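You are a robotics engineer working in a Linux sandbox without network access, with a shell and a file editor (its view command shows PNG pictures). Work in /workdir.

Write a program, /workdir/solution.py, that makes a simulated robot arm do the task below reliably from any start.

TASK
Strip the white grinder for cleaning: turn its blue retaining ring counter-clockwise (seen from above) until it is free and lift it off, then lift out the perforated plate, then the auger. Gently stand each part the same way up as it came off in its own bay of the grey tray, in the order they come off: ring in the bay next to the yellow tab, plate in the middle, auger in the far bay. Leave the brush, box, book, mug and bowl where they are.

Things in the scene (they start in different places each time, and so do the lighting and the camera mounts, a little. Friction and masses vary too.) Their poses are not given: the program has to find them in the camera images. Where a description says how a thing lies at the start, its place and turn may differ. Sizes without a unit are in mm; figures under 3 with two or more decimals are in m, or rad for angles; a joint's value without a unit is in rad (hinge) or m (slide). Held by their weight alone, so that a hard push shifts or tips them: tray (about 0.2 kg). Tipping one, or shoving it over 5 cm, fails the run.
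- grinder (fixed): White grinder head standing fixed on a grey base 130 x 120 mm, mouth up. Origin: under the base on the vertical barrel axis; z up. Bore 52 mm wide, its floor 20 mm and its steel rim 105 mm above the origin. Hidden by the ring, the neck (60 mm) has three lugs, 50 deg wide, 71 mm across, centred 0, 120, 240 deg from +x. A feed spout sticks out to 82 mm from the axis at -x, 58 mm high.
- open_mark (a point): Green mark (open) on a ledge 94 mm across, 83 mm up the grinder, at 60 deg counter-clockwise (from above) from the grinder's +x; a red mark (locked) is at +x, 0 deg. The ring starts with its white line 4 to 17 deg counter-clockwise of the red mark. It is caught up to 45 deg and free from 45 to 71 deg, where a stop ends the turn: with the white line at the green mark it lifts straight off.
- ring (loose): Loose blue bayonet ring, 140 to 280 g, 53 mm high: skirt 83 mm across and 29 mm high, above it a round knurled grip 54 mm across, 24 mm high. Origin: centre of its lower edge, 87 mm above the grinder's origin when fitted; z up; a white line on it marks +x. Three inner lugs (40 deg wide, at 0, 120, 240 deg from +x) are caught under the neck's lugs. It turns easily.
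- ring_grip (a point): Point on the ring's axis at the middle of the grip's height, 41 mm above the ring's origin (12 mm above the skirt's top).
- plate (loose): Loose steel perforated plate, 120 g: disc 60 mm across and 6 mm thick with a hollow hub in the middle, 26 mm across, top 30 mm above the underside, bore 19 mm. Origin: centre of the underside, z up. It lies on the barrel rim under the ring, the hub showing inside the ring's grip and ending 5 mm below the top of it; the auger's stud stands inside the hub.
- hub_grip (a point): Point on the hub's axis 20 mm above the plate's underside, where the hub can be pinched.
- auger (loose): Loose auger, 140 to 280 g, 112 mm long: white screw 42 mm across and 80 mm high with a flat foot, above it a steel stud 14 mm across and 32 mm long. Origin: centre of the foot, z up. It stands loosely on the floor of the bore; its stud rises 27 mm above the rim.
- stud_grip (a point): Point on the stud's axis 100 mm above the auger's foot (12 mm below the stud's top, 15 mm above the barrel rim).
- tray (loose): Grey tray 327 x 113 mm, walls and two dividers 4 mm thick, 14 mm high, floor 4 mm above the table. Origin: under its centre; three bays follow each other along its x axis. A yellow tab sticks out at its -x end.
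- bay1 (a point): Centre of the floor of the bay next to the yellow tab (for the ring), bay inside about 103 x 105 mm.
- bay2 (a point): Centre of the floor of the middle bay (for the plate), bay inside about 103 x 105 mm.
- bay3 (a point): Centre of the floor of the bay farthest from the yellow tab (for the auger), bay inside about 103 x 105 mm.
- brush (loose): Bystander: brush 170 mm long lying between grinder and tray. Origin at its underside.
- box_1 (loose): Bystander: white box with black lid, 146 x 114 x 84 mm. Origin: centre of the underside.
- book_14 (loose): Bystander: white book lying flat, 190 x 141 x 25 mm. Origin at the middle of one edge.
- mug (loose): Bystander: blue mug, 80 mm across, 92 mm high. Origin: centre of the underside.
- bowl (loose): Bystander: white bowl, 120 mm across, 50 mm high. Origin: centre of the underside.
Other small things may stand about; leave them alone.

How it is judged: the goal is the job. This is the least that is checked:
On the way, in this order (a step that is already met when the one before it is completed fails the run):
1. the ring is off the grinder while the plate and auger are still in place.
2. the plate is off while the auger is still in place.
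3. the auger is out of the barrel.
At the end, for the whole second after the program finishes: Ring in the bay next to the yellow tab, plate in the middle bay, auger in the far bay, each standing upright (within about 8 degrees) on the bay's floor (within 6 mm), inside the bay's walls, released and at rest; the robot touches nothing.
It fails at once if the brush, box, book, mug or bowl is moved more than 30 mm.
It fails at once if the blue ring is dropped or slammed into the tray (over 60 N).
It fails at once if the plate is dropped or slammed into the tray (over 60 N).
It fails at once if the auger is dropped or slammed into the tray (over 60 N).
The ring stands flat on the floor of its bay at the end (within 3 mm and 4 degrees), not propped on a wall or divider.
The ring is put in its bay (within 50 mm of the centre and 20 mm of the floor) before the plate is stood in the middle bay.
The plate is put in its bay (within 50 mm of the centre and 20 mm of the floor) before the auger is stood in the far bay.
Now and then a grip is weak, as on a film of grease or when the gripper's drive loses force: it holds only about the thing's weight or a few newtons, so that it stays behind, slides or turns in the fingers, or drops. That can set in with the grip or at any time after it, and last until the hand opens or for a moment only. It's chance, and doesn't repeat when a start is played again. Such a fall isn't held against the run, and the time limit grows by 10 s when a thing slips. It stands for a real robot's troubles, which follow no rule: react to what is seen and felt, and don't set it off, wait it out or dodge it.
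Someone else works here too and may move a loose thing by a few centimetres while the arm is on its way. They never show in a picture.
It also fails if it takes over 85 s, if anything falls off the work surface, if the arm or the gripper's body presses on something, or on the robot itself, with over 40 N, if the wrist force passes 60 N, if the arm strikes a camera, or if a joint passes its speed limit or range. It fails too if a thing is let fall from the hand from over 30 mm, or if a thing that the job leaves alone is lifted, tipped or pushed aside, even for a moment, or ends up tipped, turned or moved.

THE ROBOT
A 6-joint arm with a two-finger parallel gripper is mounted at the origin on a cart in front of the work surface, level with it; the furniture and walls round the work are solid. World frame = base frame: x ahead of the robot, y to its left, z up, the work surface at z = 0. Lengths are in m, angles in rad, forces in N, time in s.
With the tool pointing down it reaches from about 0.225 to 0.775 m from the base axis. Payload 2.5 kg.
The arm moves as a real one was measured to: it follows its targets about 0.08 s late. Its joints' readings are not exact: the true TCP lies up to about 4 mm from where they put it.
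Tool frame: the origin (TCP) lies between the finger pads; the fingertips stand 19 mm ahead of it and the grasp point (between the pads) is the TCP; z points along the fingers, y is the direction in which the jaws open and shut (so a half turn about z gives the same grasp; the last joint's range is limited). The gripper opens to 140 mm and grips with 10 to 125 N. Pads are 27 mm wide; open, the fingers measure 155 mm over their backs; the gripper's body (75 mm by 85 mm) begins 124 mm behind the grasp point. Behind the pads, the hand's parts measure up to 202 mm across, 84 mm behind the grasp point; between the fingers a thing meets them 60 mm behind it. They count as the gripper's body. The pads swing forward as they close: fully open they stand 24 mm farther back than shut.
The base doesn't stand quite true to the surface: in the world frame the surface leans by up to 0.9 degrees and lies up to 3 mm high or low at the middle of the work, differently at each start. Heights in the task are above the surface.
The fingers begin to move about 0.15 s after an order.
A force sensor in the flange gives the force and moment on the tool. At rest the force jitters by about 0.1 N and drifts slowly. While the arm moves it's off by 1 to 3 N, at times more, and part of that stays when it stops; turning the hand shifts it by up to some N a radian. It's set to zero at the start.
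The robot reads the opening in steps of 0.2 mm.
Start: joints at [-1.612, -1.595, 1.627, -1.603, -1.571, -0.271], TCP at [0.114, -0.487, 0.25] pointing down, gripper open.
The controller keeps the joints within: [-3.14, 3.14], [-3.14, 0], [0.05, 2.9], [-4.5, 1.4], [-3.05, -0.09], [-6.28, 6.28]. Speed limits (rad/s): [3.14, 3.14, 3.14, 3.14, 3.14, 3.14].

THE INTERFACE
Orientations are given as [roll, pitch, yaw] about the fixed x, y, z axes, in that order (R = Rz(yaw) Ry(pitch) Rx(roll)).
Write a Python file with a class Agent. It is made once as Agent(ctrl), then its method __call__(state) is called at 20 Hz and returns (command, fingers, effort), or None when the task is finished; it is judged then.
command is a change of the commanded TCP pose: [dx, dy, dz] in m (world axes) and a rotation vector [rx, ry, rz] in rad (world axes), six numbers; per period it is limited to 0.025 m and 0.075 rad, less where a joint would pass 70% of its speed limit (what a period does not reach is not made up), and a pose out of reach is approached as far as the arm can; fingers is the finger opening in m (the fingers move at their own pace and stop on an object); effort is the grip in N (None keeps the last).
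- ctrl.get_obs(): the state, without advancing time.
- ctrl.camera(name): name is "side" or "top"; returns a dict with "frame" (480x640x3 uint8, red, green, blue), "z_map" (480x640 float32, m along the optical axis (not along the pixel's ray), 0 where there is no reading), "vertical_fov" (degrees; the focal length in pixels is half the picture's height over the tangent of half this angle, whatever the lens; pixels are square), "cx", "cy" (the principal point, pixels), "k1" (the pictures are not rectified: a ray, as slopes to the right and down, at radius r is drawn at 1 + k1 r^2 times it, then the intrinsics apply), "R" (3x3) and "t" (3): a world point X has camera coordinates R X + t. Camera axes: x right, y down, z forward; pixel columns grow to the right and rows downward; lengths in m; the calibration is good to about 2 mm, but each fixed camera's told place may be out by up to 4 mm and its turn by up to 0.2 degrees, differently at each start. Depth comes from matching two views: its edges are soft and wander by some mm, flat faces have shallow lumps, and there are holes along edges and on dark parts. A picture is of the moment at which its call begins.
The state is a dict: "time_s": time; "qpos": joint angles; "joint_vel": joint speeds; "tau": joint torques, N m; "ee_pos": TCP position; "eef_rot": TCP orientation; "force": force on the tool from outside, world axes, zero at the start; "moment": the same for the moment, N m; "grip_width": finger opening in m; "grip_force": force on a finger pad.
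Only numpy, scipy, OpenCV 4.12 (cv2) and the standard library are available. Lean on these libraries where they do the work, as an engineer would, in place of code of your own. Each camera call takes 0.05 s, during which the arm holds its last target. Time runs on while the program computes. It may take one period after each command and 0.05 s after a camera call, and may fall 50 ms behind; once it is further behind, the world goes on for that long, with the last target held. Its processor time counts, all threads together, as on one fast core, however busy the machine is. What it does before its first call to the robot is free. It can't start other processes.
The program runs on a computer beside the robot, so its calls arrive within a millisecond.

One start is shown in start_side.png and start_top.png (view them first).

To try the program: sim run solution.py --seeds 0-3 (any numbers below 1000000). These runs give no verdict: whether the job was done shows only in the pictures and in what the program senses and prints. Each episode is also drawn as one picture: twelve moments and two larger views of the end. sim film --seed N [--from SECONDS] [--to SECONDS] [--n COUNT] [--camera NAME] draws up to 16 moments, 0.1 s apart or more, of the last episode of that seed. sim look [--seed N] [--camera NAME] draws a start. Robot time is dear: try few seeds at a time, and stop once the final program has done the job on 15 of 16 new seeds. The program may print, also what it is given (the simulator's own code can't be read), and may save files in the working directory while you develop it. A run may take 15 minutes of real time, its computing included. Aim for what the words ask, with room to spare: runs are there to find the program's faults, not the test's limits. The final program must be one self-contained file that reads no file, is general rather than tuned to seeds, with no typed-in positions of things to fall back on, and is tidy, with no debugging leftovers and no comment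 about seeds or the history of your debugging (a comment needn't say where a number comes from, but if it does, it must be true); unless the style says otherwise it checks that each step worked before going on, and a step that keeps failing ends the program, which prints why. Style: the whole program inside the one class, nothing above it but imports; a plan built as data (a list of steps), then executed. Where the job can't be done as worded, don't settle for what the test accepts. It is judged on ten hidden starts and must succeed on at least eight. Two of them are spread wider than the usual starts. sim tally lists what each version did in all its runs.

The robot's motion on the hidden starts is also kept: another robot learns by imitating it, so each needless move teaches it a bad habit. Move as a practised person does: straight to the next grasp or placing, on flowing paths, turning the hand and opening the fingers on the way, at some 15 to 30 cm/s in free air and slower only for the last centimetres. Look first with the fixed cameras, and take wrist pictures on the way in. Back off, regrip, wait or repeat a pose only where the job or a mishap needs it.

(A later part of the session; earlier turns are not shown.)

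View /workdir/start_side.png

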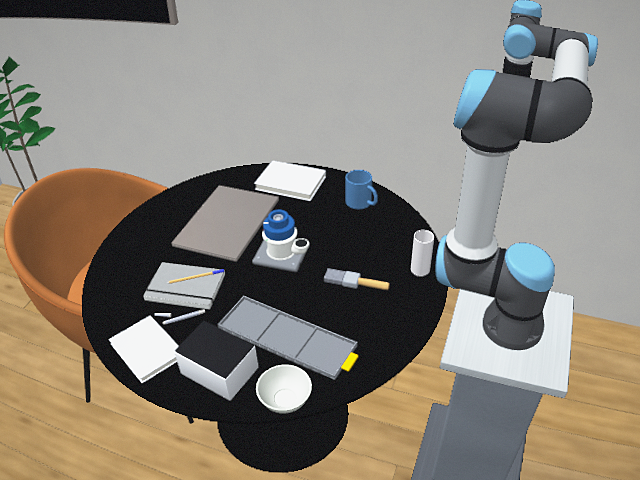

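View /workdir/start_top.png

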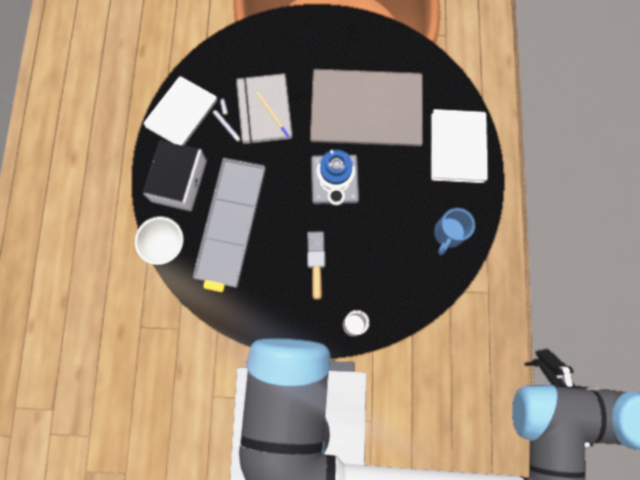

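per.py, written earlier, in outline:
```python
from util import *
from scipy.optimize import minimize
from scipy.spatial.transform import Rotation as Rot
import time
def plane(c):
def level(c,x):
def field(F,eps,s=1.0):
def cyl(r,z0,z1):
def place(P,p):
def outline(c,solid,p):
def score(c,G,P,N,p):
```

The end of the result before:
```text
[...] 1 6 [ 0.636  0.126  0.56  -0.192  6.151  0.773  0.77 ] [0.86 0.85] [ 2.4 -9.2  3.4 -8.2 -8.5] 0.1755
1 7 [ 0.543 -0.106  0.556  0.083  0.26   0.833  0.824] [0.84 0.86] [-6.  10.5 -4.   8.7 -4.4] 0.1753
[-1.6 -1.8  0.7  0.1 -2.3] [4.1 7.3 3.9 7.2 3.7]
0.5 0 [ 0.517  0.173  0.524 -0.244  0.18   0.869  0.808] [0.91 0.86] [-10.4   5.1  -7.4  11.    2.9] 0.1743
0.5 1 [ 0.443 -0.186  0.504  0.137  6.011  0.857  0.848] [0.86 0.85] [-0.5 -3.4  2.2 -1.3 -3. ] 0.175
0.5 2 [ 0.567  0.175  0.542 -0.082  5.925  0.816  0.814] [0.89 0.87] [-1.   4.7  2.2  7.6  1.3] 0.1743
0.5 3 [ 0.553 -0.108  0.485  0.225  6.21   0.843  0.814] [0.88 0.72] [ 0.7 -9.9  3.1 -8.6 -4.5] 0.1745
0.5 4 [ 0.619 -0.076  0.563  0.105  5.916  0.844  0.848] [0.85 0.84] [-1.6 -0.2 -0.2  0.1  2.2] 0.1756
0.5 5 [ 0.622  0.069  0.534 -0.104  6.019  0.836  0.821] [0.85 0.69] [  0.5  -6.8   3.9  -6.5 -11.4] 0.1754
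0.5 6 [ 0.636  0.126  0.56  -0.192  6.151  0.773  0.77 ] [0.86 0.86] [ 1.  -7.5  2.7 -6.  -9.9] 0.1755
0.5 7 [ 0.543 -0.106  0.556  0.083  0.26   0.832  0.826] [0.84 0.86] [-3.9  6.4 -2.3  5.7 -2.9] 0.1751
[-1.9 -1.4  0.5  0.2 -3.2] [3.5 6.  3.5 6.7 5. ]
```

```bash
cd /workdir; mkdir -p log; cat > exp1.py <<'E'
import sys; sys.path.insert(0,'/workdir')
from per import *
import os
class Agent:
    def __init__(s,ctrl): s.c=ctrl; s.g=s.run(); s.w=.14; s.e=10; s.tag=''; s.f=open('log/e1_%d.pkl'%os.getpid(),'wb')
    def __call__(s,st):
        s.st=st
        r=next(s.g,None)
        pickle.dump(('st',s.tag,st,s.p.copy(),s.yaw,s.w,s.e),s.f); s.f.flush()
        return r
    def cmd(s,p,yaw):
        d=np.r_[p-s.p,0,0,yaw-s.yaw]; s.p=np.array(p,float); s.yaw=yaw; return d,s.w,s.e
    def go(s,p,T,yaw=None):
        p0=s.p.copy(); y0=s.yaw; yaw=y0 if yaw is None else yaw
        for u in np.linspace(0,1,int(T*20)+1)[1:]:
            u=u*u*(3-2*u); yield s.cmd(p0+(np.array(p)-p0)*u,y0+(yaw-y0)*u)
    def pic(s): pickle.dump(('pic',s.tag,{n:s.c.camera(n) for n in('top','side')},s.st),s.f)
    def run(s):
        s.p=s.st['ee_pos'].copy(); s.yaw=s.st['eef_rot'][2]
        d={n:s.c.camera(n) for n in('top','side')}; pl={n:plane(d[n]) for n in d}; res={}
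        z0=.15*(pl['top'][2]+pl['side'][2])
        for n in d:
            x=pl[n].copy(); x[2]=z0
            c=level(d[n],x); f=c['frame'].astype('f4')
            B=field(np.maximum(f[...,2]-f[...,0],0),15); G=field(np.log(f.mean(2)+25),.15)
            if n=='top':
                P=cloud(c); m=(f[...,2]-f[...,0]>50)&(P[...,2]>.105)&(P[...,2]<.15)&(P[...,0]>.25)
                g=np.r_[np.median(P[m],0)[:2],0]
                m=(np.minimum(f[...,0],f[...,1])-f[...,2]>90)&(abs(P[...,2])<.03)&(c['z_map']>0)
                tab=np.median(P[m],0)
                cand=[np.r_[tab[:2]+.173*np.array([np.cos(a),np.sin(a)]),a] for a in np.radians(np.arange(0,360,2))]
                t=max(cand,key=lambda p:score(c,G,*outline(c,TRAY,p),p))
            g,_=fit(c,B,RING,g,2); t,_=fit(c,G,TRAY,t,3); res[n]=np.r_[g[:2],t]
        r=res['top']+(res['side']-res['top'])*[.5,.25,.5,.25,.3]; x=pl['top']
        W=lambda a,b,z: Rot.from_rotvec([x[1],-x[0],0]).apply([a-.5,b,z])+[.5,0,z0]
        print(res,pl,s.c.get_obs()['time_s'])
        G=W(r[0],r[1],.139); s.w=.084
        s.tag='go'; yield from s.go(G+[0,0,.05],3); yield from s.go(G,.8); yield from s.go(G,.4)
        s.tag='close'; F0=s.st['force'].copy(); s.w=0; s.e=10
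        yield from s.go(G,1.2)
        s.tag='adm'
        def adm(k):
            F=s.st['force']-F0; F[2]=0; return s.p+np.clip(k*F,-.001,.001)
        for i in range(25): yield s.cmd(adm(2e-5),s.yaw)
        s.e=40; s.tag='firm'
        for i in range(10): yield s.cmd(adm(2e-5),s.yaw)
        s.pic(); s.tag='turn'
        for i in range(50): yield s.cmd(adm(2e-5),s.yaw+np.radians(49)/50)
        s.tag='rest'
        for i in range(10): yield s.cmd(adm(2e-5),s.yaw)
        s.tag='lift'; yield from s.go(s.p+[0,0,.07],1.5); s.pic()
        B=W(*(r[2:4]-.1077*np.array([np.cos(r[4]),np.sin(r[4])])),.056)
        s.tag='carry'; yield from s.go([B[0],B[1],s.p[2]],1.5); s.pic(); yield from s.go(B+[0,0,.02],1); s.pic()
        s.tag='down'; F0=s.st['force'].copy()
        for i in range(60):
            if s.st['force'][2]-F0[2]>5: break
            yield s.cmd(s.p-[0,0,.0006],s.yaw)
        s.tag='touch'; yield from s.go(s.p,.5)
        s.tag='open'; s.w=.08; yield from s.go(s.p,.6);  yield from s.go(s.p+[0,0,.12],1); s.pic()
E
sim run exp1.py --seeds 0
cat > show.py <<'E'
import pickle,sys,glob,os,numpy as np
from scipy.spatial.transform import Rotation as Rot
def rd(f):
    L=[];f=open(f,'rb')
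    try:
        while 1:L.append(pickle.load(f))
    except Exception: return L
if __name__=='__main__':
  np.set_printoptions(suppress=True,linewidth=200,precision=2,floatmode='fixed')
  L=rd(max(glob.glob('log/e1*'),key=os.path.getmtime))
  for i,l in enumerate(L):
    if l[0]=='st':
        _,tag,s,p,yaw,w,e=l
        if tag in('go','carry','turn','lift','down') and i%3: continue
        R=Rot.from_euler('xyz',s['eef_rot']).as_matrix()
        print('%.2f'%s['time_s'],tag,s['ee_pos']*1e3,(p-s['ee_pos'])*1e3,'%.2f'%s['eef_rot'][2],'F',s['force']@R,'M',s['moment']@R,'%.1f %.1f'%(s['grip_width']*1e3,s['grip_force']))
E
python3 show.py
```

```text
seed 0: ran (20.04 s, 0.19 s of it while the program computed)
  peaks (forces smoothed over 0.04 s; joint_speed as a share of its limit): {'wrist_N': 23.11, 'joint_speed': 0.36}
  printed:
    {'top': array([ 0.51717406,  0.17301624,  0.52455535, -0.24424728,  0.18148465]), 'side': array([ 0.50714931,  0.17660733,  0.51679928, -0.23386308,  0.18459855])} {'top': array([-0.00151405,  0.00783971,  0.00549143]), 'side': array([-0.00307187,  0.00936152,  0.00325976])} 0.2917
seed 0 drawn, picture: /workdir/pics/film_9_0.png
1 run
0.00 go [ 113.89 -486.86  250.20] [ 0.33  0.54 -0.05] -1.34 F [0.00 0.00 0.00] M [ 0.00  0.00 -0.00] 140.1 0.0
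0.44 go [ 114.92 -485.13  249.98] [ 4.05  6.67 -0.53] -1.34 F [ 0.80  0.88 -0.13] M [-0.08  0.07 -0.00] 140.1 0.0
0.59 go [ 120.72 -475.52  249.10] [ 8.18 13.50 -1.10] -1.34 F [-0.18  1.44  1.55] M [-0.08  0.07  0.01] 105.1 0.0
0.74 go [ 131.63 -457.53  247.53] [11.78 19.53 -1.67] -1.34 F [0.37 1.83 0.50] M [-0.07  0.06 -0.00] 84.0 0.0
0.89 go [ 147.02 -432.15  245.32] [14.89 24.77 -2.17] -1.34 F [0.74 1.10 1.40] M [-0.07  0.04 -0.01] 84.0 0.0
1.04 go [ 166.28 -400.37  242.54] [17.51 29.22 -2.61] -1.34 F [-0.39  0.46 -0.54] M [-0.07  0.03 -0.00] 84.0 0.0
1.19 go [ 188.81 -363.19  239.26] [19.65 32.88 -2.96] -1.34 F [0.21 0.18 0.33] M [-0.04  0.02 -0.01] 84.0 0.0
1.34 go [ 214.03 -321.60  235.58] [21.29 35.77 -3.23] -1.34 F [-0.26  0.91  1.55] M [-0.05  0.04 -0.00] 84.0 0.0
1.49 go [ 241.30 -276.59  231.59] [22.48 37.87 -3.41] -1.34 F [-0.40 -0.30  0.05] M [-0.02  0.02 -0.00] 84.0 0.0
1.64 go [ 270.05 -229.20  227.39] [23.19 39.24 -3.54] -1.34 F [ 0.26 -0.66 -1.80] M [-0.01  0.03  0.01] 84.0 0.0
1.79 go [ 299.60 -180.28  223.05] [23.50 39.75 -3.59] -1.34 F [-0.85  1.22  0.85] M [-0.02  0.00  0.00] 84.0 0.0
1.94 go [ 329.41 -130.94  218.69] [23.34 39.49 -3.58] -1.34 F [ 0.16 -1.18  0.53] M [-0.01 -0.02 -0.01] 84.0 0.0
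2.09 go [358.87 -82.08 214.38] [22.73 38.41 -3.51] -1.34 F [-0.44  0.12  0.57] M [-0.01 -0.01  0.00] 84.0 0.0
2.24 go [387.42 -34.73 210.20] [21.65 36.52 -3.36] -1.34 F [ 0.54 -0.06 -0.31] M [ 0.02 -0.01 -0.00] 84.0 0.0
2.39 go [414.44  10.15 206.21] [20.09 33.80 -3.12] -1.34 F [0.29 0.79 0.89] M [ 0.02 -0.01  0.00] 84.0 0.0
2.54 go [439.37  51.56 202.52] [18.04 30.28 -2.79] -1.34 F [-0.53  1.79  0.01] M [ 0.01 -0.03  0.00] 84.0 0.0
2.69 go [461.59  88.47 199.21] [15.51 25.96 -2.37] -1.34 F [-0.32  0.78  0.48] M [ 0.01 -0.01  0.02] 84.0 0.0
2.84 go [480.51 119.91 196.37] [12.50 20.85 -1.87] -1.34 F [-0.07  0.19  0.21] M [ 0.02 -0.03  0.00] 84.0 0.0
2.99 go [495.53 144.88 194.11] [ 9.00 14.96 -1.31] -1.34 F [0.27 0.43 0.31] M [ 0.04 -0.04 -0.01] 84.0 0.0
3.14 go [506.05 162.39 192.52] [ 5.02  8.28 -0.67] -1.34 F [0.14 0.13 0.20] M [ 0.02 -0.01  0.01] 84.0 0.0
3.29 go [511.47 171.43 191.75] [ 0.90  1.39 -0.66] -1.34 F [-0.67  0.04  0.03] M [ 0.04 -0.06  0.00] 84.0 0.0
3.44 go [512.46 172.86 189.96] [-0.09 -0.04 -6.12] -1.34 F [-0.25  0.71 -0.71] M [-0.02 -0.01 -0.01] 84.0 0.0
3.59 go [512.48 172.84 181.52] [ -0.11  -0.02 -10.21] -1.34 F [-0.83  0.27 -0.14] M [0.00 0.01 0.00] 84.0 0.0
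3.74 go [512.43 172.82 168.53] [ -0.05  -0.00 -11.05] -1.34 F [-0.15  0.64  0.24] M [-0.02  0.00  0.00] 84.0 0.0
3.89 go [512.36 172.82 154.99] [ 0.01 -0.00 -8.72] -1.34 F [-0.21 -0.13  0.64] M [ 0.00  0.01 -0.00] 84.0 0.0
4.04 go [512.28 172.81 144.88] [ 0.09  0.01 -3.22] -1.34 F [-0.69  0.12  0.06] M [-0.00 -0.01 -0.00] 84.0 0.0
4.19 go [512.29 172.81 141.64] [0.09 0.01 0.02] -1.34 F [-0.36  0.22  0.09] M [0.00 0.00 0.00] 84.0 0.0
4.34 go [512.37 172.82 141.64] [-0.00 -0.00  0.01] -1.34 F [-0.41 -0.08  0.04] M [ 0.00  0.01 -0.01] 84.0 0.0
4.49 close [512.38 172.82 141.66] [-0.01 -0.00 -0.00] -1.34 F [-0.54  0.07  0.34] M [0.01 0.00 0.00] 84.0 0.0
4.54 close [512.37 172.83 141.64] [ 0.00 -0.01  0.01] -1.34 F [-0.43  0.11  0.05] M [0.01 0.01 0.00] 84.0 0.0
4.59 close [512.38 172.82 141.66] [-0.01 -0.00 -0.00] -1.34 F [-0.49 -0.27  0.19] M [ 0.00 -0.00  0.00] 84.0 0.0
4.64 close [512.38 172.82 141.66] [-0.01 -0.00 -0.00] -1.34 F [-0.24 -0.18 -0.01] M [ 0.00  0.01 -0.01] 84.0 0.0
4.69 close [512.38 172.82 141.66] [-0.01 -0.00 -0.00] -1.34 F [-0.43 -0.01  0.20] M [0.01 0.01 0.00] 74.1 0.0
4.74 close [512.37 172.82 141.66] [ 0.00  0.00 -0.00] -1.34 F [-0.06  5.45 -5.23] M [-1.95  0.09  0.01] 61.6 2.5
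4.79 close [511.57 172.54 141.65] [0.81 0.28 0.00] -1.34 F [  0.05  18.19 -16.51] M [-6.17  0.16  0.07] 55.9 8.3
4.84 close [511.26 172.48 141.77] [ 1.11  0.34 -0.12] -1.34 F [ -0.04  16.95 -14.81] M [-5.96  0.23  0.08] 55.2 8.4
4.89 close [511.18 172.46 141.79] [ 1.19  0.36 -0.14] -1.34 F [  0.19  16.86 -14.11] M [-5.95  0.25  0.08] 55.0 8.4
4.94 close [511.17 172.46 141.81] [ 1.21  0.36 -0.15] -1.34 F [  0.21  16.86 -14.35] M [-5.96  0.25  0.07] 55.0 8.4
4.99 close [511.16 172.46 141.80] [ 1.22  0.36 -0.15] -1.34 F [  0.48  16.88 -14.26] M [-5.96  0.25  0.07] 55.0 8.4
5.04 close [511.15 172.46 141.80] [ 1.22  0.36 -0.15] -1.34 F [  0.49  17.29 -14.16] M [-5.95  0.26  0.07] 55.0 8.4
5.09 close [511.15 172.46 141.81] [ 1.22  0.36 -0.15] -1.34 F [  0.13  16.89 -14.13] M [-5.95  0.24  0.07] 55.0 8.4
5.14 close [511.16 172.46 141.81] [ 1.22  0.36 -0.15] -1.34 F [  0.18  17.02 -14.06] M [-5.96  0.26  0.07] 55.0 8.4
5.19 close [511.15 172.46 141.81] [ 1.22  0.36 -0.15] -1.34 F [  0.26  16.96 -14.15] M [-5.95  0.26  0.07] 55.0 8.4
5.24 close [511.15 172.46 141.81] [ 1.22  0.36 -0.15] -1.34 F [  0.19  17.13 -14.17] M [-5.96  0.25  0.06] 55.0 8.4
5.29 close [511.16 172.46 141.81] [ 1.21  0.36 -0.16] -1.34 F [  0.19  17.13 -14.34] M [-5.96  0.25  0.07] 55.0 8.4
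5.34 close [511.15 172.46 141.81] [ 1.22  0.36 -0.15] -1.34 F [  0.38  17.01 -14.31] M [-5.97  0.26  0.07] 55.0 8.4
5.39 close [511.15 172.46 141.81] [ 1.22  0.36 -0.15] -1.34 F [  0.22  17.11 -14.20] M [-5.96  0.26  0.07] 55.0 8.4
5.44 close [511.15 172.46 141.81] [ 1.22  0.36 -0.15] -1.34 F [  0.03  17.28 -14.39] M [-5.96  0.25  0.07] 55.0 8.4
5.49 close [511.15 172.46 141.81] [ 1.22  0.36 -0.15] -1.34 F [  0.37  16.80 -14.31] M [-5.97  0.25  0.07] 55.0 8.4
5.54 close [511.16 172.45 141.81] [ 1.22  0.37 -0.15] -1.34 F [  0.44  16.98 -13.88] M [-5.96  0.26  0.07] 55.0 8.4
5.59 close [511.15 172.46 141.81] [ 1.22  0.36 -0.15] -1.34 F [  0.15  17.32 -14.02] M [-5.95  0.27  0.06] 55.0 8.4
5.64 close [511.15 172.46 141.81] [ 1.22  0.36 -0.15] -1.34 F [  0.21  16.95 -14.09] M [-5.96  0.26  0.07] 55.0 8.4
5.69 adm [511.15 172.46 141.81] [ 0.89  0.27 -0.15] -1.34 F [  0.27  17.11 -14.14] M [-5.96  0.26  0.07] 55.0 8.4
5.74 adm [511.13 172.44 141.81] [ 0.60  0.20 -0.15] -1.34 F [  0.19  16.58 -14.57] M [-5.93  0.24  0.08] 54.7 8.4
5.79 adm [510.96 172.36 141.83] [ 0.44  0.18 -0.18] -1.34 F [  0.52  16.73 -15.22] M [-5.92  0.26  0.07] 54.5 8.3
5.84 adm [510.72 172.27 141.87] [ 0.38  0.17 -0.22] -1.34 F [  0.42  16.40 -15.37] M [-5.90  0.28  0.06] 54.1 8.3
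5.89 adm [510.43 172.21 141.92] [ 0.35  0.15 -0.27] -1.34 F [  0.27  16.74 -16.06] M [-5.89  0.25  0.08] 53.4 8.3
5.94 adm [510.18 172.14 141.98] [ 0.32  0.14 -0.32] -1.34 F [  0.23  14.27 -14.10] M [-5.15  0.23  0.07] 53.1 8.4
5.99 adm [510.07 172.11 142.00] [ 0.21  0.11 -0.35] -1.34 F [ -0.25  11.32 -12.05] M [-4.21  0.20  0.06] 52.9 8.7
6.04 adm [509.99 172.09 142.01] [ 0.12  0.08 -0.36] -1.34 F [  0.07   9.16 -10.77] M [-3.45  0.16  0.06] 52.9 8.8
6.09 adm [509.91 172.06 142.02] [ 0.06  0.07 -0.36] -1.34 F [-0.08  7.28 -9.45] M [-2.87  0.15  0.03] 52.9 8.9
6.14 adm [509.84 172.04 142.02] [ 0.02  0.06 -0.36] -1.34 F [-0.29  6.14 -8.75] M [-2.44  0.12  0.03] 52.9 9.0
6.19 adm [509.79 172.02 142.03] [-0.03  0.05 -0.38] -1.34 F [-0.21  5.14 -7.81] M [-2.12  0.12  0.02] 52.9 9.1
6.24 adm [509.73 172.00 142.03] [-0.06  0.05 -0.38] -1.34 F [-0.64  4.41 -7.48] M [-1.83  0.09  0.02] 52.9 9.1
6.29 adm [509.69 171.99 142.04] [-0.09  0.03 -0.39] -1.34 F [-0.04  3.83 -7.21] M [-1.61  0.09  0.03] 52.9 9.2
6.34 adm [509.66 171.97 142.04] [-0.11  0.03 -0.39] -1.34 F [-0.27  3.00 -6.80] M [-1.41  0.07  0.02] 52.9 9.2
6.39 adm [509.62 171.96 142.04] [-0.12  0.02 -0.39] -1.34 F [-0.12  2.69 -6.81] M [-1.26  0.06  0.01] 52.9 9.2
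6.44 adm [509.60 171.96 142.06] [-0.15  0.01 -0.40] -1.34 F [-0.55  2.40 -6.42] M [-1.13  0.05  0.02] 52.9 9.3
6.49 adm [509.58 171.94 142.06] [-0.16  0.02 -0.41] -1.34 F [-0.42  1.93 -6.19] M [-1.03  0.04 -0.00] 52.9 9.3
6.54 adm [509.56 171.94 142.07] [-0.17  0.01 -0.42] -1.34 F [-0.51  1.81 -6.24] M [-0.93  0.05  0.01] 52.9 9.3
6.59 adm [509.54 171.93 142.07] [-0.18  0.01 -0.41] -1.34 F [-0.57  1.52 -5.96] M [-0.85  0.04  0.01] 52.9 9.3
6.64 adm [509.53 171.93 142.07] [-0.19  0.00 -0.42] -1.34 F [-0.29  1.31 -6.13] M [-0.77  0.04  0.01] 52.9 9.3
6.69 adm [509.51 171.93 142.08] [-0.20  0.00 -0.42] -1.34 F [-0.50  1.23 -5.96] M [-0.71  0.04  0.01] 52.9 9.3
6.74 adm [509.50 171.92 142.08] [-0.21  0.00 -0.42] -1.34 F [-0.64  1.09 -5.77] M [-0.66  0.03 -0.00] 52.9 9.3
6.79 adm [509.49 171.91 142.07] [-0.21  0.01 -0.42] -1.34 F [-0.54  0.88 -5.68] M [-0.62  0.03  0.01] 52.9 9.3
6.84 adm [509.48 171.91 142.08] [-0.22  0.01 -0.43] -1.34 F [-0.67  0.94 -5.53] M [-0.57  0.02  0.01] 52.9 9.4
6.89 adm [509.48 171.91 142.08] [-0.23  0.00 -0.43] -1.34 F [-0.30  0.75 -5.93] M [-0.54  0.03  0.01] 52.9 9.4
6.94 firm [509.46 171.91 142.08] [-0.23 -0.00 -0.43] -1.34 F [-0.60  0.68 -5.41] M [-0.50  0.03  0.01] 52.9 9.4
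6.99 firm [509.47 171.91 142.35] [-0.29 -0.00 -0.70] -1.34 F [-0.72  2.37 -9.96] M [-1.25 -0.05  0.04] 51.3 38.9
7.04 firm [509.47 171.91 142.35] [-0.33 -0.01 -0.70] -1.34 F [ -0.87   2.48 -10.19] M [-1.20 -0.04  0.03] 51.3 38.9
7.09 firm [509.46 171.90 142.37] [-0.37 -0.01 -0.71] -1.34 F [-0.88  2.40 -9.68] M [-1.08 -0.03  0.02] 51.3 38.9
7.14 firm [509.44 171.90 142.36] [-0.38 -0.01 -0.71] -1.34 F [-0.58  1.79 -9.74] M [-0.95 -0.03  0.03] 51.3 38.9
7.19 firm [509.43 171.90 142.36] [-0.39 -0.02 -0.71] -1.34 F [-0.62  1.39 -9.50] M [-0.84 -0.01  0.04] 51.3 38.9
7.24 firm [509.41 171.90 142.37] [-0.40 -0.02 -0.72] -1.34 F [-0.70  1.04 -9.08] M [-0.74 -0.02  0.03] 51.3 38.9
7.29 firm [509.41 171.90 142.38] [-0.42 -0.01 -0.72] -1.34 F [-0.95  1.23 -8.86] M [-0.68 -0.01  0.02] 51.3 38.9
7.34 firm [509.39 171.90 142.37] [-0.42 -0.02 -0.72] -1.34 F [-0.45  0.94 -8.87] M [-0.63 -0.01  0.01] 51.3 38.9
7.39 firm [509.39 171.89 142.38] [-0.43 -0.02 -0.72] -1.34 F [-0.54  0.81 -8.91] M [-0.56  0.00  0.02] 51.3 38.9
7.44 turn [509.38 171.89 142.38] [-0.44 -0.02 -0.72] -1.34 F [-0.58  0.86 -8.73] M [-0.55  0.00  0.01] 51.3 38.9
7.69 turn [509.20 172.00 142.37] [-0.36 -0.09 -0.71] -1.31 F [ -2.22   1.88 -10.26] M [-1.01 -0.42  0.06] 51.3 39.0
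7.84 turn [508.99 172.11 142.35] [-0.32 -0.13 -0.70] -1.26 F [ -2.40   2.90 -11.17] M [-1.31 -0.58  0.08] 51.3 39.0
7.99 turn [508.72 172.17 142.34] [-0.33 -0.14 -0.69] -1.21 F [ -2.60   4.92 -11.24] M [-1.52 -0.70  0.09] 51.3 39.1
8.14 turn [508.45 172.19 142.34] [-0.36 -0.10 -0.69] -1.16 F [ -3.21   4.58 -11.34] M [-1.44 -0.69  0.07] 51.3 39.1
8.29 turn [508.19 172.21 142.34] [-0.40 -0.10 -0.69] -1.11 F [ -2.97   4.22 -10.76] M [-1.29 -0.63  0.07] 51.3 39.0
8.44 turn [507.93 172.18 142.34] [-0.47 -0.08 -0.69] -1.06 F [ -3.22   4.78 -10.33] M [-1.14 -0.53  0.05] 51.3 39.0
8.59 turn [507.68 172.17 142.34] [-0.49 -0.06 -0.69] -1.01 F [-3.10  3.83 -9.19] M [-0.93 -0.47  0.06] 51.3 39.0
8.74 turn [507.36 172.16 142.34] [-0.50 -0.06 -0.68] -0.95 F [ -3.56   4.14 -10.12] M [-1.03 -0.60  0.06] 51.3 39.0
8.89 turn [507.03 172.14 142.33] [-0.52 -0.05 -0.67] -0.90 F [-4.07  4.93 -9.81] M [-1.03 -0.58  0.05] 51.3 39.0
9.04 turn [506.70 172.08 142.32] [-0.58 -0.05 -0.67] -0.85 F [-3.90  5.45 -9.63] M [-0.97 -0.47  0.06] 51.3 38.9
9.19 turn [506.36 171.98 142.33] [-0.60 -0.03 -0.67] -0.80 F [-3.50  5.22 -9.44] M [-0.87 -0.41  0.04] 51.3 38.9
9.34 turn [506.01 171.92 142.32] [-0.60 -0.02 -0.67] -0.75 F [-4.12  3.88 -8.90] M [-0.72 -0.42  0.03] 51.3 38.9
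9.49 turn [505.67 171.92 142.32] [-0.66 -0.06 -0.67] -0.70 F [-4.71  4.56 -8.25] M [-0.57 -0.42  0.03] 51.3 38.9
9.64 turn [505.29 171.82 142.32] [-0.65 -0.06 -0.66] -0.65 F [-3.78  5.42 -8.80] M [-0.79 -0.36  0.02] 51.3 38.9
9.79 turn [504.91 171.60 142.31] [-0.70  0.02 -0.65] -0.60 F [-5.15  5.99 -8.44] M [-0.97 -0.25  0.03] 51.3 38.9
9.94 turn [504.52 171.36 142.30] [-0.73  0.06 -0.64] -0.54 F [-4.78  6.07 -8.11] M [-1.03 -0.06  0.04] 51.3 38.9
10.04 rest [504.26 171.19 142.30] [-0.78  0.10 -0.64] -0.51 F [-5.33  6.16 -7.60] M [-1.04  0.00  0.03] 51.3 39.0
10.09 rest [504.13 171.11 142.29] [-0.78  0.11 -0.63] -0.49 F [-4.64  5.79 -7.88] M [-0.97  0.09  0.01] 51.3 39.0
10.14 rest [504.02 171.05 142.29] [-0.79  0.11 -0.64] -0.49 F [-4.28  4.94 -7.16] M [-0.77  0.25  0.01] 51.3 39.0
10.19 rest [503.94 171.01 142.31] [-0.81  0.09 -0.65] -0.49 F [-3.45  4.26 -6.93] M [-0.57  0.43 -0.00] 51.3 39.1
10.24 rest [503.88 170.98 142.31] [-0.83  0.07 -0.66] -0.49 F [-3.04  4.30 -6.53] M [-0.41  0.56 -0.02] 51.1 39.1
10.29 rest [503.81 170.94 142.32] [-0.85  0.05 -0.66] -0.49 F [-2.53  4.21 -5.99] M [-0.27  0.66 -0.05] 51.1 39.1
10.34 rest [503.75 170.90 142.33] [-0.86  0.03 -0.67] -0.49 F [-2.59  3.94 -5.93] M [-0.23  0.66 -0.05] 51.1 39.1
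10.39 rest [503.67 170.86 142.33] [-0.87  0.03 -0.68] -0.49 F [-2.71  3.65 -5.60] M [-0.17  0.66 -0.05] 51.1 39.2
10.44 rest [503.59 170.81 142.33] [-0.86  0.02 -0.67] -0.49 F [-2.83  3.45 -6.13] M [-0.14  0.66 -0.05] 51.1 39.2
10.49 rest [503.53 170.77 142.33] [-0.88  0.02 -0.67] -0.49 F [-2.67  3.73 -5.74] M [-0.11  0.69 -0.06] 51.1 39.2
10.54 lift [503.45 170.73 142.33] [-0.80  0.05 -0.45] -0.49 F [-2.53  3.33 -5.87] M [-0.07  0.70 -0.06] 51.1 39.2
10.69 lift [502.97 170.58 142.64] [-0.32  0.21  2.41] -0.49 F [-2.61  4.54  1.73] M [-0.34  0.67 -0.04] 51.1 39.9
10.84 lift [502.80 170.50 146.12] [-0.15  0.29  5.19] -0.49 F [-2.63  5.13  2.53] M [-0.34  0.81 -0.03] 51.1 39.9
10.99 lift [502.78 170.51 152.84] [-0.13  0.28  6.96] -0.49 F [-2.97  4.99  3.21] M [-0.39  0.73 -0.03] 51.1 40.0
11.14 lift [502.62 170.70 161.61] [0.03 0.08 8.09] -0.49 F [-6.35  5.27  1.78] M [-0.16 -0.18 -0.04] 51.1 40.0
11.29 lift [502.57 170.78 171.63] [0.09 0.01 8.51] -0.49 F [-6.08  5.42  2.25] M [-0.20 -0.19 -0.04] 51.1 40.0
11.44 lift [502.58 170.79 182.08] [ 0.07 -0.00  8.24] -0.49 F [-5.21  5.09  2.93] M [-0.17 -0.18 -0.03] 51.1 40.0
11.59 lift [502.59 170.78 192.08] [0.06 0.00 7.30] -0.49 F [-5.83  4.20  1.36] M [-0.16 -0.18 -0.05] 51.1 40.0
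11.74 lift [502.60 170.79 200.79] [ 0.05 -0.01  5.68] -0.49 F [-4.51  5.34  1.74] M [-0.17 -0.16 -0.04] 51.1 40.0
11.89 lift [502.61 170.79 207.36] [ 0.04 -0.00  3.40] -0.49 F [-4.36  4.74  2.23] M [-0.16 -0.17 -0.04] 51.1 40.0
12.24 carry [502.31 169.53 211.51] [ -2.12 -10.85   0.15] -0.49 F [-5.98  2.82  1.97] M [ 0.05 -0.26 -0.04] 51.1 40.0
12.39 carry [498.93 152.89 211.45] [ -5.41 -27.07   0.20] -0.49 F [-6.98  2.98  2.64] M [ 0.04 -0.26 -0.05] 51.1 40.0
12.54 carry [491.68 116.64 211.50] [ -8.00 -39.25   0.16] -0.49 F [-6.27  2.44  1.07] M [-0.00 -0.23 -0.04] 51.1 40.0
12.69 carry [481.51  65.85 211.56] [ -9.76 -47.27   0.09] -0.49 F [-6.18  4.28  1.78] M [-0.03 -0.23 -0.04] 51.1 40.0
12.84 carry [469.43   5.76 211.60] [-10.68 -51.17   0.06] -0.49 F [-7.02  4.53  1.40] M [-0.12 -0.21 -0.04] 51.1 40.0
12.99 carry [456.45 -58.43 211.61] [-10.69 -50.99   0.04] -0.49 F [-5.17  5.80  1.67] M [-0.18 -0.19 -0.04] 51.1 40.0
13.14 carry [ 443.61 -121.57  211.57] [ -9.79 -46.65   0.08] -0.49 F [-4.15  5.86  1.54] M [-0.24 -0.16 -0.03] 51.1 40.0
13.29 carry [ 431.93 -178.51  211.57] [ -7.95 -38.14   0.08] -0.49 F [-4.95  5.07  2.78] M [-0.29 -0.15 -0.03] 51.1 40.0
13.44 carry [ 422.54 -224.06  211.51] [ -5.23 -25.46   0.14] -0.49 F [-6.65  4.86  1.16] M [-0.34 -0.16 -0.04] 51.1 40.0
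13.59 carry [ 416.52 -253.01  211.43] [-1.68 -8.61  0.22] -0.49 F [-4.51  5.91  2.37] M [-0.41 -0.11 -0.04] 51.1 40.0
13.79 carry [ 414.75 -261.64  211.36] [ 0.09  0.02 -3.53] -0.49 F [-5.31  4.58  1.52] M [-0.17 -0.18 -0.04] 51.1 40.0
13.94 carry [ 414.94 -261.74  204.83] [ -0.09   0.12 -14.47] -0.49 F [-6.68  5.17  0.67] M [-0.17 -0.22 -0.05] 51.1 40.0
14.09 carry [ 414.94 -261.72  185.19] [ -0.10   0.10 -21.50] -0.49 F [-6.50  4.85  0.19] M [-0.17 -0.21 -0.04] 51.1 40.0
14.24 carry [ 414.91 -261.67  157.54] [ -0.06   0.05 -24.20] -0.49 F [-5.52  4.93  1.49] M [-0.17 -0.19 -0.05] 51.1 40.0
14.39 carry [ 414.84 -261.61  127.25] [  0.00  -0.01 -22.43] -0.49 F [-4.95  5.12  1.72] M [-0.18 -0.18 -0.04] 51.1 40.0
14.54 carry [ 414.74 -261.50   99.91] [  0.10  -0.12 -16.24] -0.49 F [-5.61  5.02  2.56] M [-0.18 -0.21 -0.04] 51.1 40.0
14.69 carry [ 414.63 -261.38   81.04] [ 0.22 -0.24 -5.64] -0.49 F [-5.61  4.43  2.89] M [-0.15 -0.20 -0.04] 51.1 40.0
14.89 down [ 414.72 -261.49   75.14] [ 0.13 -0.13 -0.94] -0.49 F [-5.28  4.73  1.00] M [-0.16 -0.19 -0.03] 51.1 40.0
15.04 down [ 414.78 -261.54   73.71] [ 0.07 -0.08 -1.32] -0.49 F [-5.77  4.83  1.59] M [-0.16 -0.20 -0.05] 51.1 40.0
15.19 down [ 414.77 -261.54   71.91] [ 0.07 -0.08 -1.31] -0.49 F [-5.53  4.46  1.10] M [-0.17 -0.20 -0.04] 51.1 40.0
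15.34 down [ 414.77 -261.53   70.10] [ 0.08 -0.09 -1.31] -0.49 F [-5.64  5.00  1.69] M [-0.18 -0.19 -0.04] 51.1 40.0
15.49 down [ 414.77 -261.53   68.31] [ 0.08 -0.09 -1.31] -0.49 F [-5.77  5.09  1.55] M [-0.18 -0.20 -0.03] 51.1 40.0
15.64 down [ 414.77 -261.53   66.50] [ 0.08 -0.09 -1.31] -0.49 F [-4.65  4.59  1.85] M [-0.16 -0.17 -0.04] 51.1 40.0
15.79 down [ 414.77 -261.53   64.71] [ 0.07 -0.09 -1.31] -0.49 F [-5.01  3.91  2.02] M [-0.15 -0.19 -0.05] 51.1 40.0
15.94 down [ 414.78 -261.53   62.92] [ 0.07 -0.09 -1.32] -0.49 F [-5.82  3.88  1.83] M [-0.15 -0.20 -0.04] 51.1 40.0
16.09 down [ 414.77 -261.53   61.11] [ 0.08 -0.09 -1.31] -0.49 F [-5.67  4.06  1.41] M [-0.15 -0.20 -0.05] 51.1 40.0
16.24 down [ 414.77 -261.53   59.31] [ 0.08 -0.09 -1.32] -0.49 F [-5.53  4.60  1.32] M [-0.17 -0.20 -0.04] 51.1 40.0
16.39 down [ 414.77 -261.53   57.51] [ 0.08 -0.09 -1.32] -0.49 F [-5.97  5.08  1.24] M [-0.18 -0.20 -0.04] 51.1 40.0
16.54 touch [ 414.85 -261.59   55.78] [-0.00 -0.03 -0.79] -0.49 F [-7.79  2.82 -8.88] M [ 0.27 -0.99 -0.05] 51.1 40.9
16.59 touch [ 415.05 -261.81   55.69] [-0.20  0.19 -0.69] -0.49 F [ -8.96   3.43 -13.50] M [ 0.24 -1.34 -0.06] 51.1 41.2
16.64 touch [ 415.14 -261.92   55.70] [-0.29  0.30 -0.70] -0.49 F [ -9.25   3.13 -13.50] M [ 0.24 -1.36 -0.06] 51.1 41.2
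16.69 touch [ 415.16 -261.93   55.70] [-0.32  0.31 -0.71] -0.49 F [ -9.30   3.13 -12.77] M [ 0.23 -1.34 -0.06] 51.1 41.2
16.74 touch [ 415.16 -261.93   55.70] [-0.31  0.31 -0.70] -0.49 F [ -8.91   3.40 -12.73] M [ 0.23 -1.33 -0.07] 51.1 41.2
16.79 touch [ 415.16 -261.93   55.70] [-0.31  0.30 -0.71] -0.49 F [ -8.97   3.54 -12.22] M [ 0.22 -1.32 -0.07] 51.1 41.2
16.84 touch [ 415.16 -261.93   55.70] [-0.31  0.31 -0.71] -0.49 F [ -8.82   3.15 -12.35] M [ 0.22 -1.30 -0.07] 51.1 41.2
16.89 touch [ 415.16 -261.93   55.70] [-0.32  0.31 -0.71] -0.49 F [ -8.83   3.37 -12.35] M [ 0.22 -1.31 -0.06] 51.1 41.2
16.94 touch [ 415.16 -261.93   55.71] [-0.31  0.31 -0.71] -0.49 F [ -9.24   3.44 -12.49] M [ 0.22 -1.30 -0.06] 51.1 41.2
16.99 touch [ 415.16 -261.93   55.70] [-0.31  0.31 -0.71] -0.49 F [ -8.93   3.42 -12.59] M [ 0.22 -1.31 -0.07] 51.1 41.2
17.04 open [ 415.16 -261.93   55.71] [-0.31  0.31 -0.71] -0.49 F [ -9.17   3.59 -12.67] M [ 0.22 -1.31 -0.06] 51.1 41.2
17.09 open [ 415.16 -261.93   55.71] [-0.32  0.31 -0.71] -0.49 F [ -8.93   3.35 -12.65] M [ 0.22 -1.31 -0.07] 51.1 41.2
17.14 open [ 415.16 -261.93   55.70] [-0.31  0.31 -0.71] -0.49 F [ -8.98   3.08 -12.51] M [ 0.23 -1.30 -0.06] 51.1 41.2
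17.19 open [ 415.16 -261.93   55.70] [-0.31  0.31 -0.71] -0.49 F [ -8.92   3.32 -12.64] M [ 0.22 -1.30 -0.06] 51.1 41.2
17.24 open [ 414.96 -261.73   55.30] [-0.12  0.11 -0.31] -0.49 F [-5.57  4.54  0.10] M [-0.16 -0.21 -0.04] 61.0 0.0
17.29 open [ 414.87 -261.63   55.08] [-0.02  0.01 -0.09] -0.49 F [-5.34  5.00  0.13] M [-0.17 -0.19 -0.03] 73.4 0.0
17.34 open [ 414.86 -261.62   55.03] [-0.01  0.00 -0.04] -0.49 F [-5.32  4.63  0.19] M [-0.17 -0.18 -0.04] 79.8 0.0
17.39 open [ 414.85 -261.62   55.00] [-0.00  0.00 -0.01] -0.49 F [-5.04  4.84  0.08] M [-0.17 -0.18 -0.03] 80.0 0.0
17.44 open [ 414.86 -261.62   55.00] [-0.01 -0.00 -0.00] -0.49 F [-5.36  4.86  0.27] M [-0.17 -0.18 -0.04] 80.0 0.0
17.49 open [ 414.85 -261.62   54.99] [-0.00 -0.00  0.00] -0.49 F [-5.34  4.92  0.21] M [-0.18 -0.17 -0.04] 80.0 0.0
17.54 open [ 414.85 -261.62   54.99] [-0.01 -0.00  0.00] -0.49 F [-5.24  4.84 -0.16] M [-0.17 -0.18 -0.03] 80.0 0.0
17.59 open [ 414.85 -261.62   54.99] [-0.00 -0.00  0.00] -0.49 F [-5.36  4.57  0.25] M [-0.18 -0.18 -0.04] 80.0 0.0
17.64 open [ 414.85 -261.62   54.99] [-0.00 -0.00  0.88] -0.49 F [-5.24  4.89  0.21] M [-0.18 -0.19 -0.05] 80.0 0.0
17.69 open [ 414.80 -261.57   55.05] [ 0.04 -0.05  3.30] -0.49 F [-5.56  4.68  0.74] M [-0.17 -0.19 -0.04] 80.0 0.0
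17.74 open [ 414.76 -261.53   55.71] [ 0.09 -0.09  6.58] -0.49 F [-6.13  4.97  0.87] M [-0.17 -0.19 -0.04] 80.0 0.0
17.79 open [ 414.70 -261.48   57.56] [ 0.14 -0.14  9.91] -0.49 F [-5.68  4.67  0.89] M [-0.15 -0.18 -0.05] 80.0 0.0
17.84 open [ 414.69 -261.46   60.86] [ 0.16 -0.16 12.89] -0.49 F [-5.73  3.91  1.05] M [-0.16 -0.20 -0.04] 80.0 0.0
17.89 open [ 414.71 -261.47   65.49] [ 0.14 -0.15 15.42] -0.49 F [-5.41  3.13  1.45] M [-0.16 -0.17 -0.04] 80.0 0.0
17.94 open [ 414.73 -261.50   71.30] [ 0.11 -0.12 17.50] -0.49 F [-5.62  4.04  0.17] M [-0.17 -0.18 -0.03] 80.0 0.0
17.99 open [ 414.77 -261.54   78.09] [ 0.08 -0.08 19.14] -0.49 F [-6.26  4.01  0.75] M [-0.15 -0.19 -0.04] 80.0 0.0
18.04 open [ 414.80 -261.57   85.67] [ 0.05 -0.05 20.35] -0.49 F [-5.34  4.33  0.42] M [-0.14 -0.16 -0.03] 80.0 0.0
18.09 open [ 414.83 -261.60   93.87] [ 0.02 -0.02 21.12] -0.49 F [-6.06  5.34  0.05] M [-0.17 -0.19 -0.04] 80.0 0.0
18.14 open [ 414.85 -261.62  102.49] [-0.01  0.00 21.47] -0.49 F [-6.45  5.40  0.44] M [-0.16 -0.18 -0.03] 80.0 0.0
18.19 open [ 414.88 -261.66  111.39] [-0.03  0.04 21.37] -0.49 F [-5.90  6.70  1.04] M [-0.19 -0.20 -0.04] 80.0 0.0
18.24 open [ 414.91 -261.68  120.34] [-0.06  0.06 20.84] -0.49 F [-6.27  6.23  1.16] M [-0.18 -0.20 -0.03] 80.0 0.0
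18.29 open [ 414.93 -261.70  129.19] [-0.08  0.08 19.88] -0.49 F [-4.32  4.40 -0.13] M [-0.16 -0.15 -0.03] 80.0 0.0
18.34 open [ 414.94 -261.71  137.75] [-0.09  0.09 18.49] -0.49 F [-5.48  5.11 -0.36] M [-0.19 -0.18 -0.04] 80.0 0.0
18.39 open [ 414.95 -261.72  145.84] [-0.10  0.10 16.68] -0.49 F [-5.30  4.29 -0.91] M [-0.17 -0.17 -0.03] 80.0 0.0
18.44 open [ 414.96 -261.73  153.28] [-0.12  0.11 14.42] -0.49 F [-6.29  4.47 -0.64] M [-0.16 -0.18 -0.05] 80.0 0.0
18.49 open [ 414.97 -261.74  159.90] [-0.12  0.12 11.74] -0.49 F [-5.46  4.40 -0.30] M [-0.16 -0.18 -0.04] 80.0 0.0
18.54 open [ 414.98 -261.75  165.50] [-0.13  0.13  8.62] -0.49 F [-5.88  4.46 -1.08] M [-0.16 -0.17 -0.05] 80.0 0.0
18.59 open [ 414.99 -261.77  169.92] [-0.14  0.15  5.07] -0.49 F [-6.10  4.51 -0.82] M [-0.17 -0.19 -0.04] 80.0 0.0
18.64 open [ 415.00 -261.77  172.96] [-0.15  0.15  2.03] -0.49 F [-6.31  4.42 -0.31] M [-0.17 -0.19 -0.04] 80.0 0.0
```

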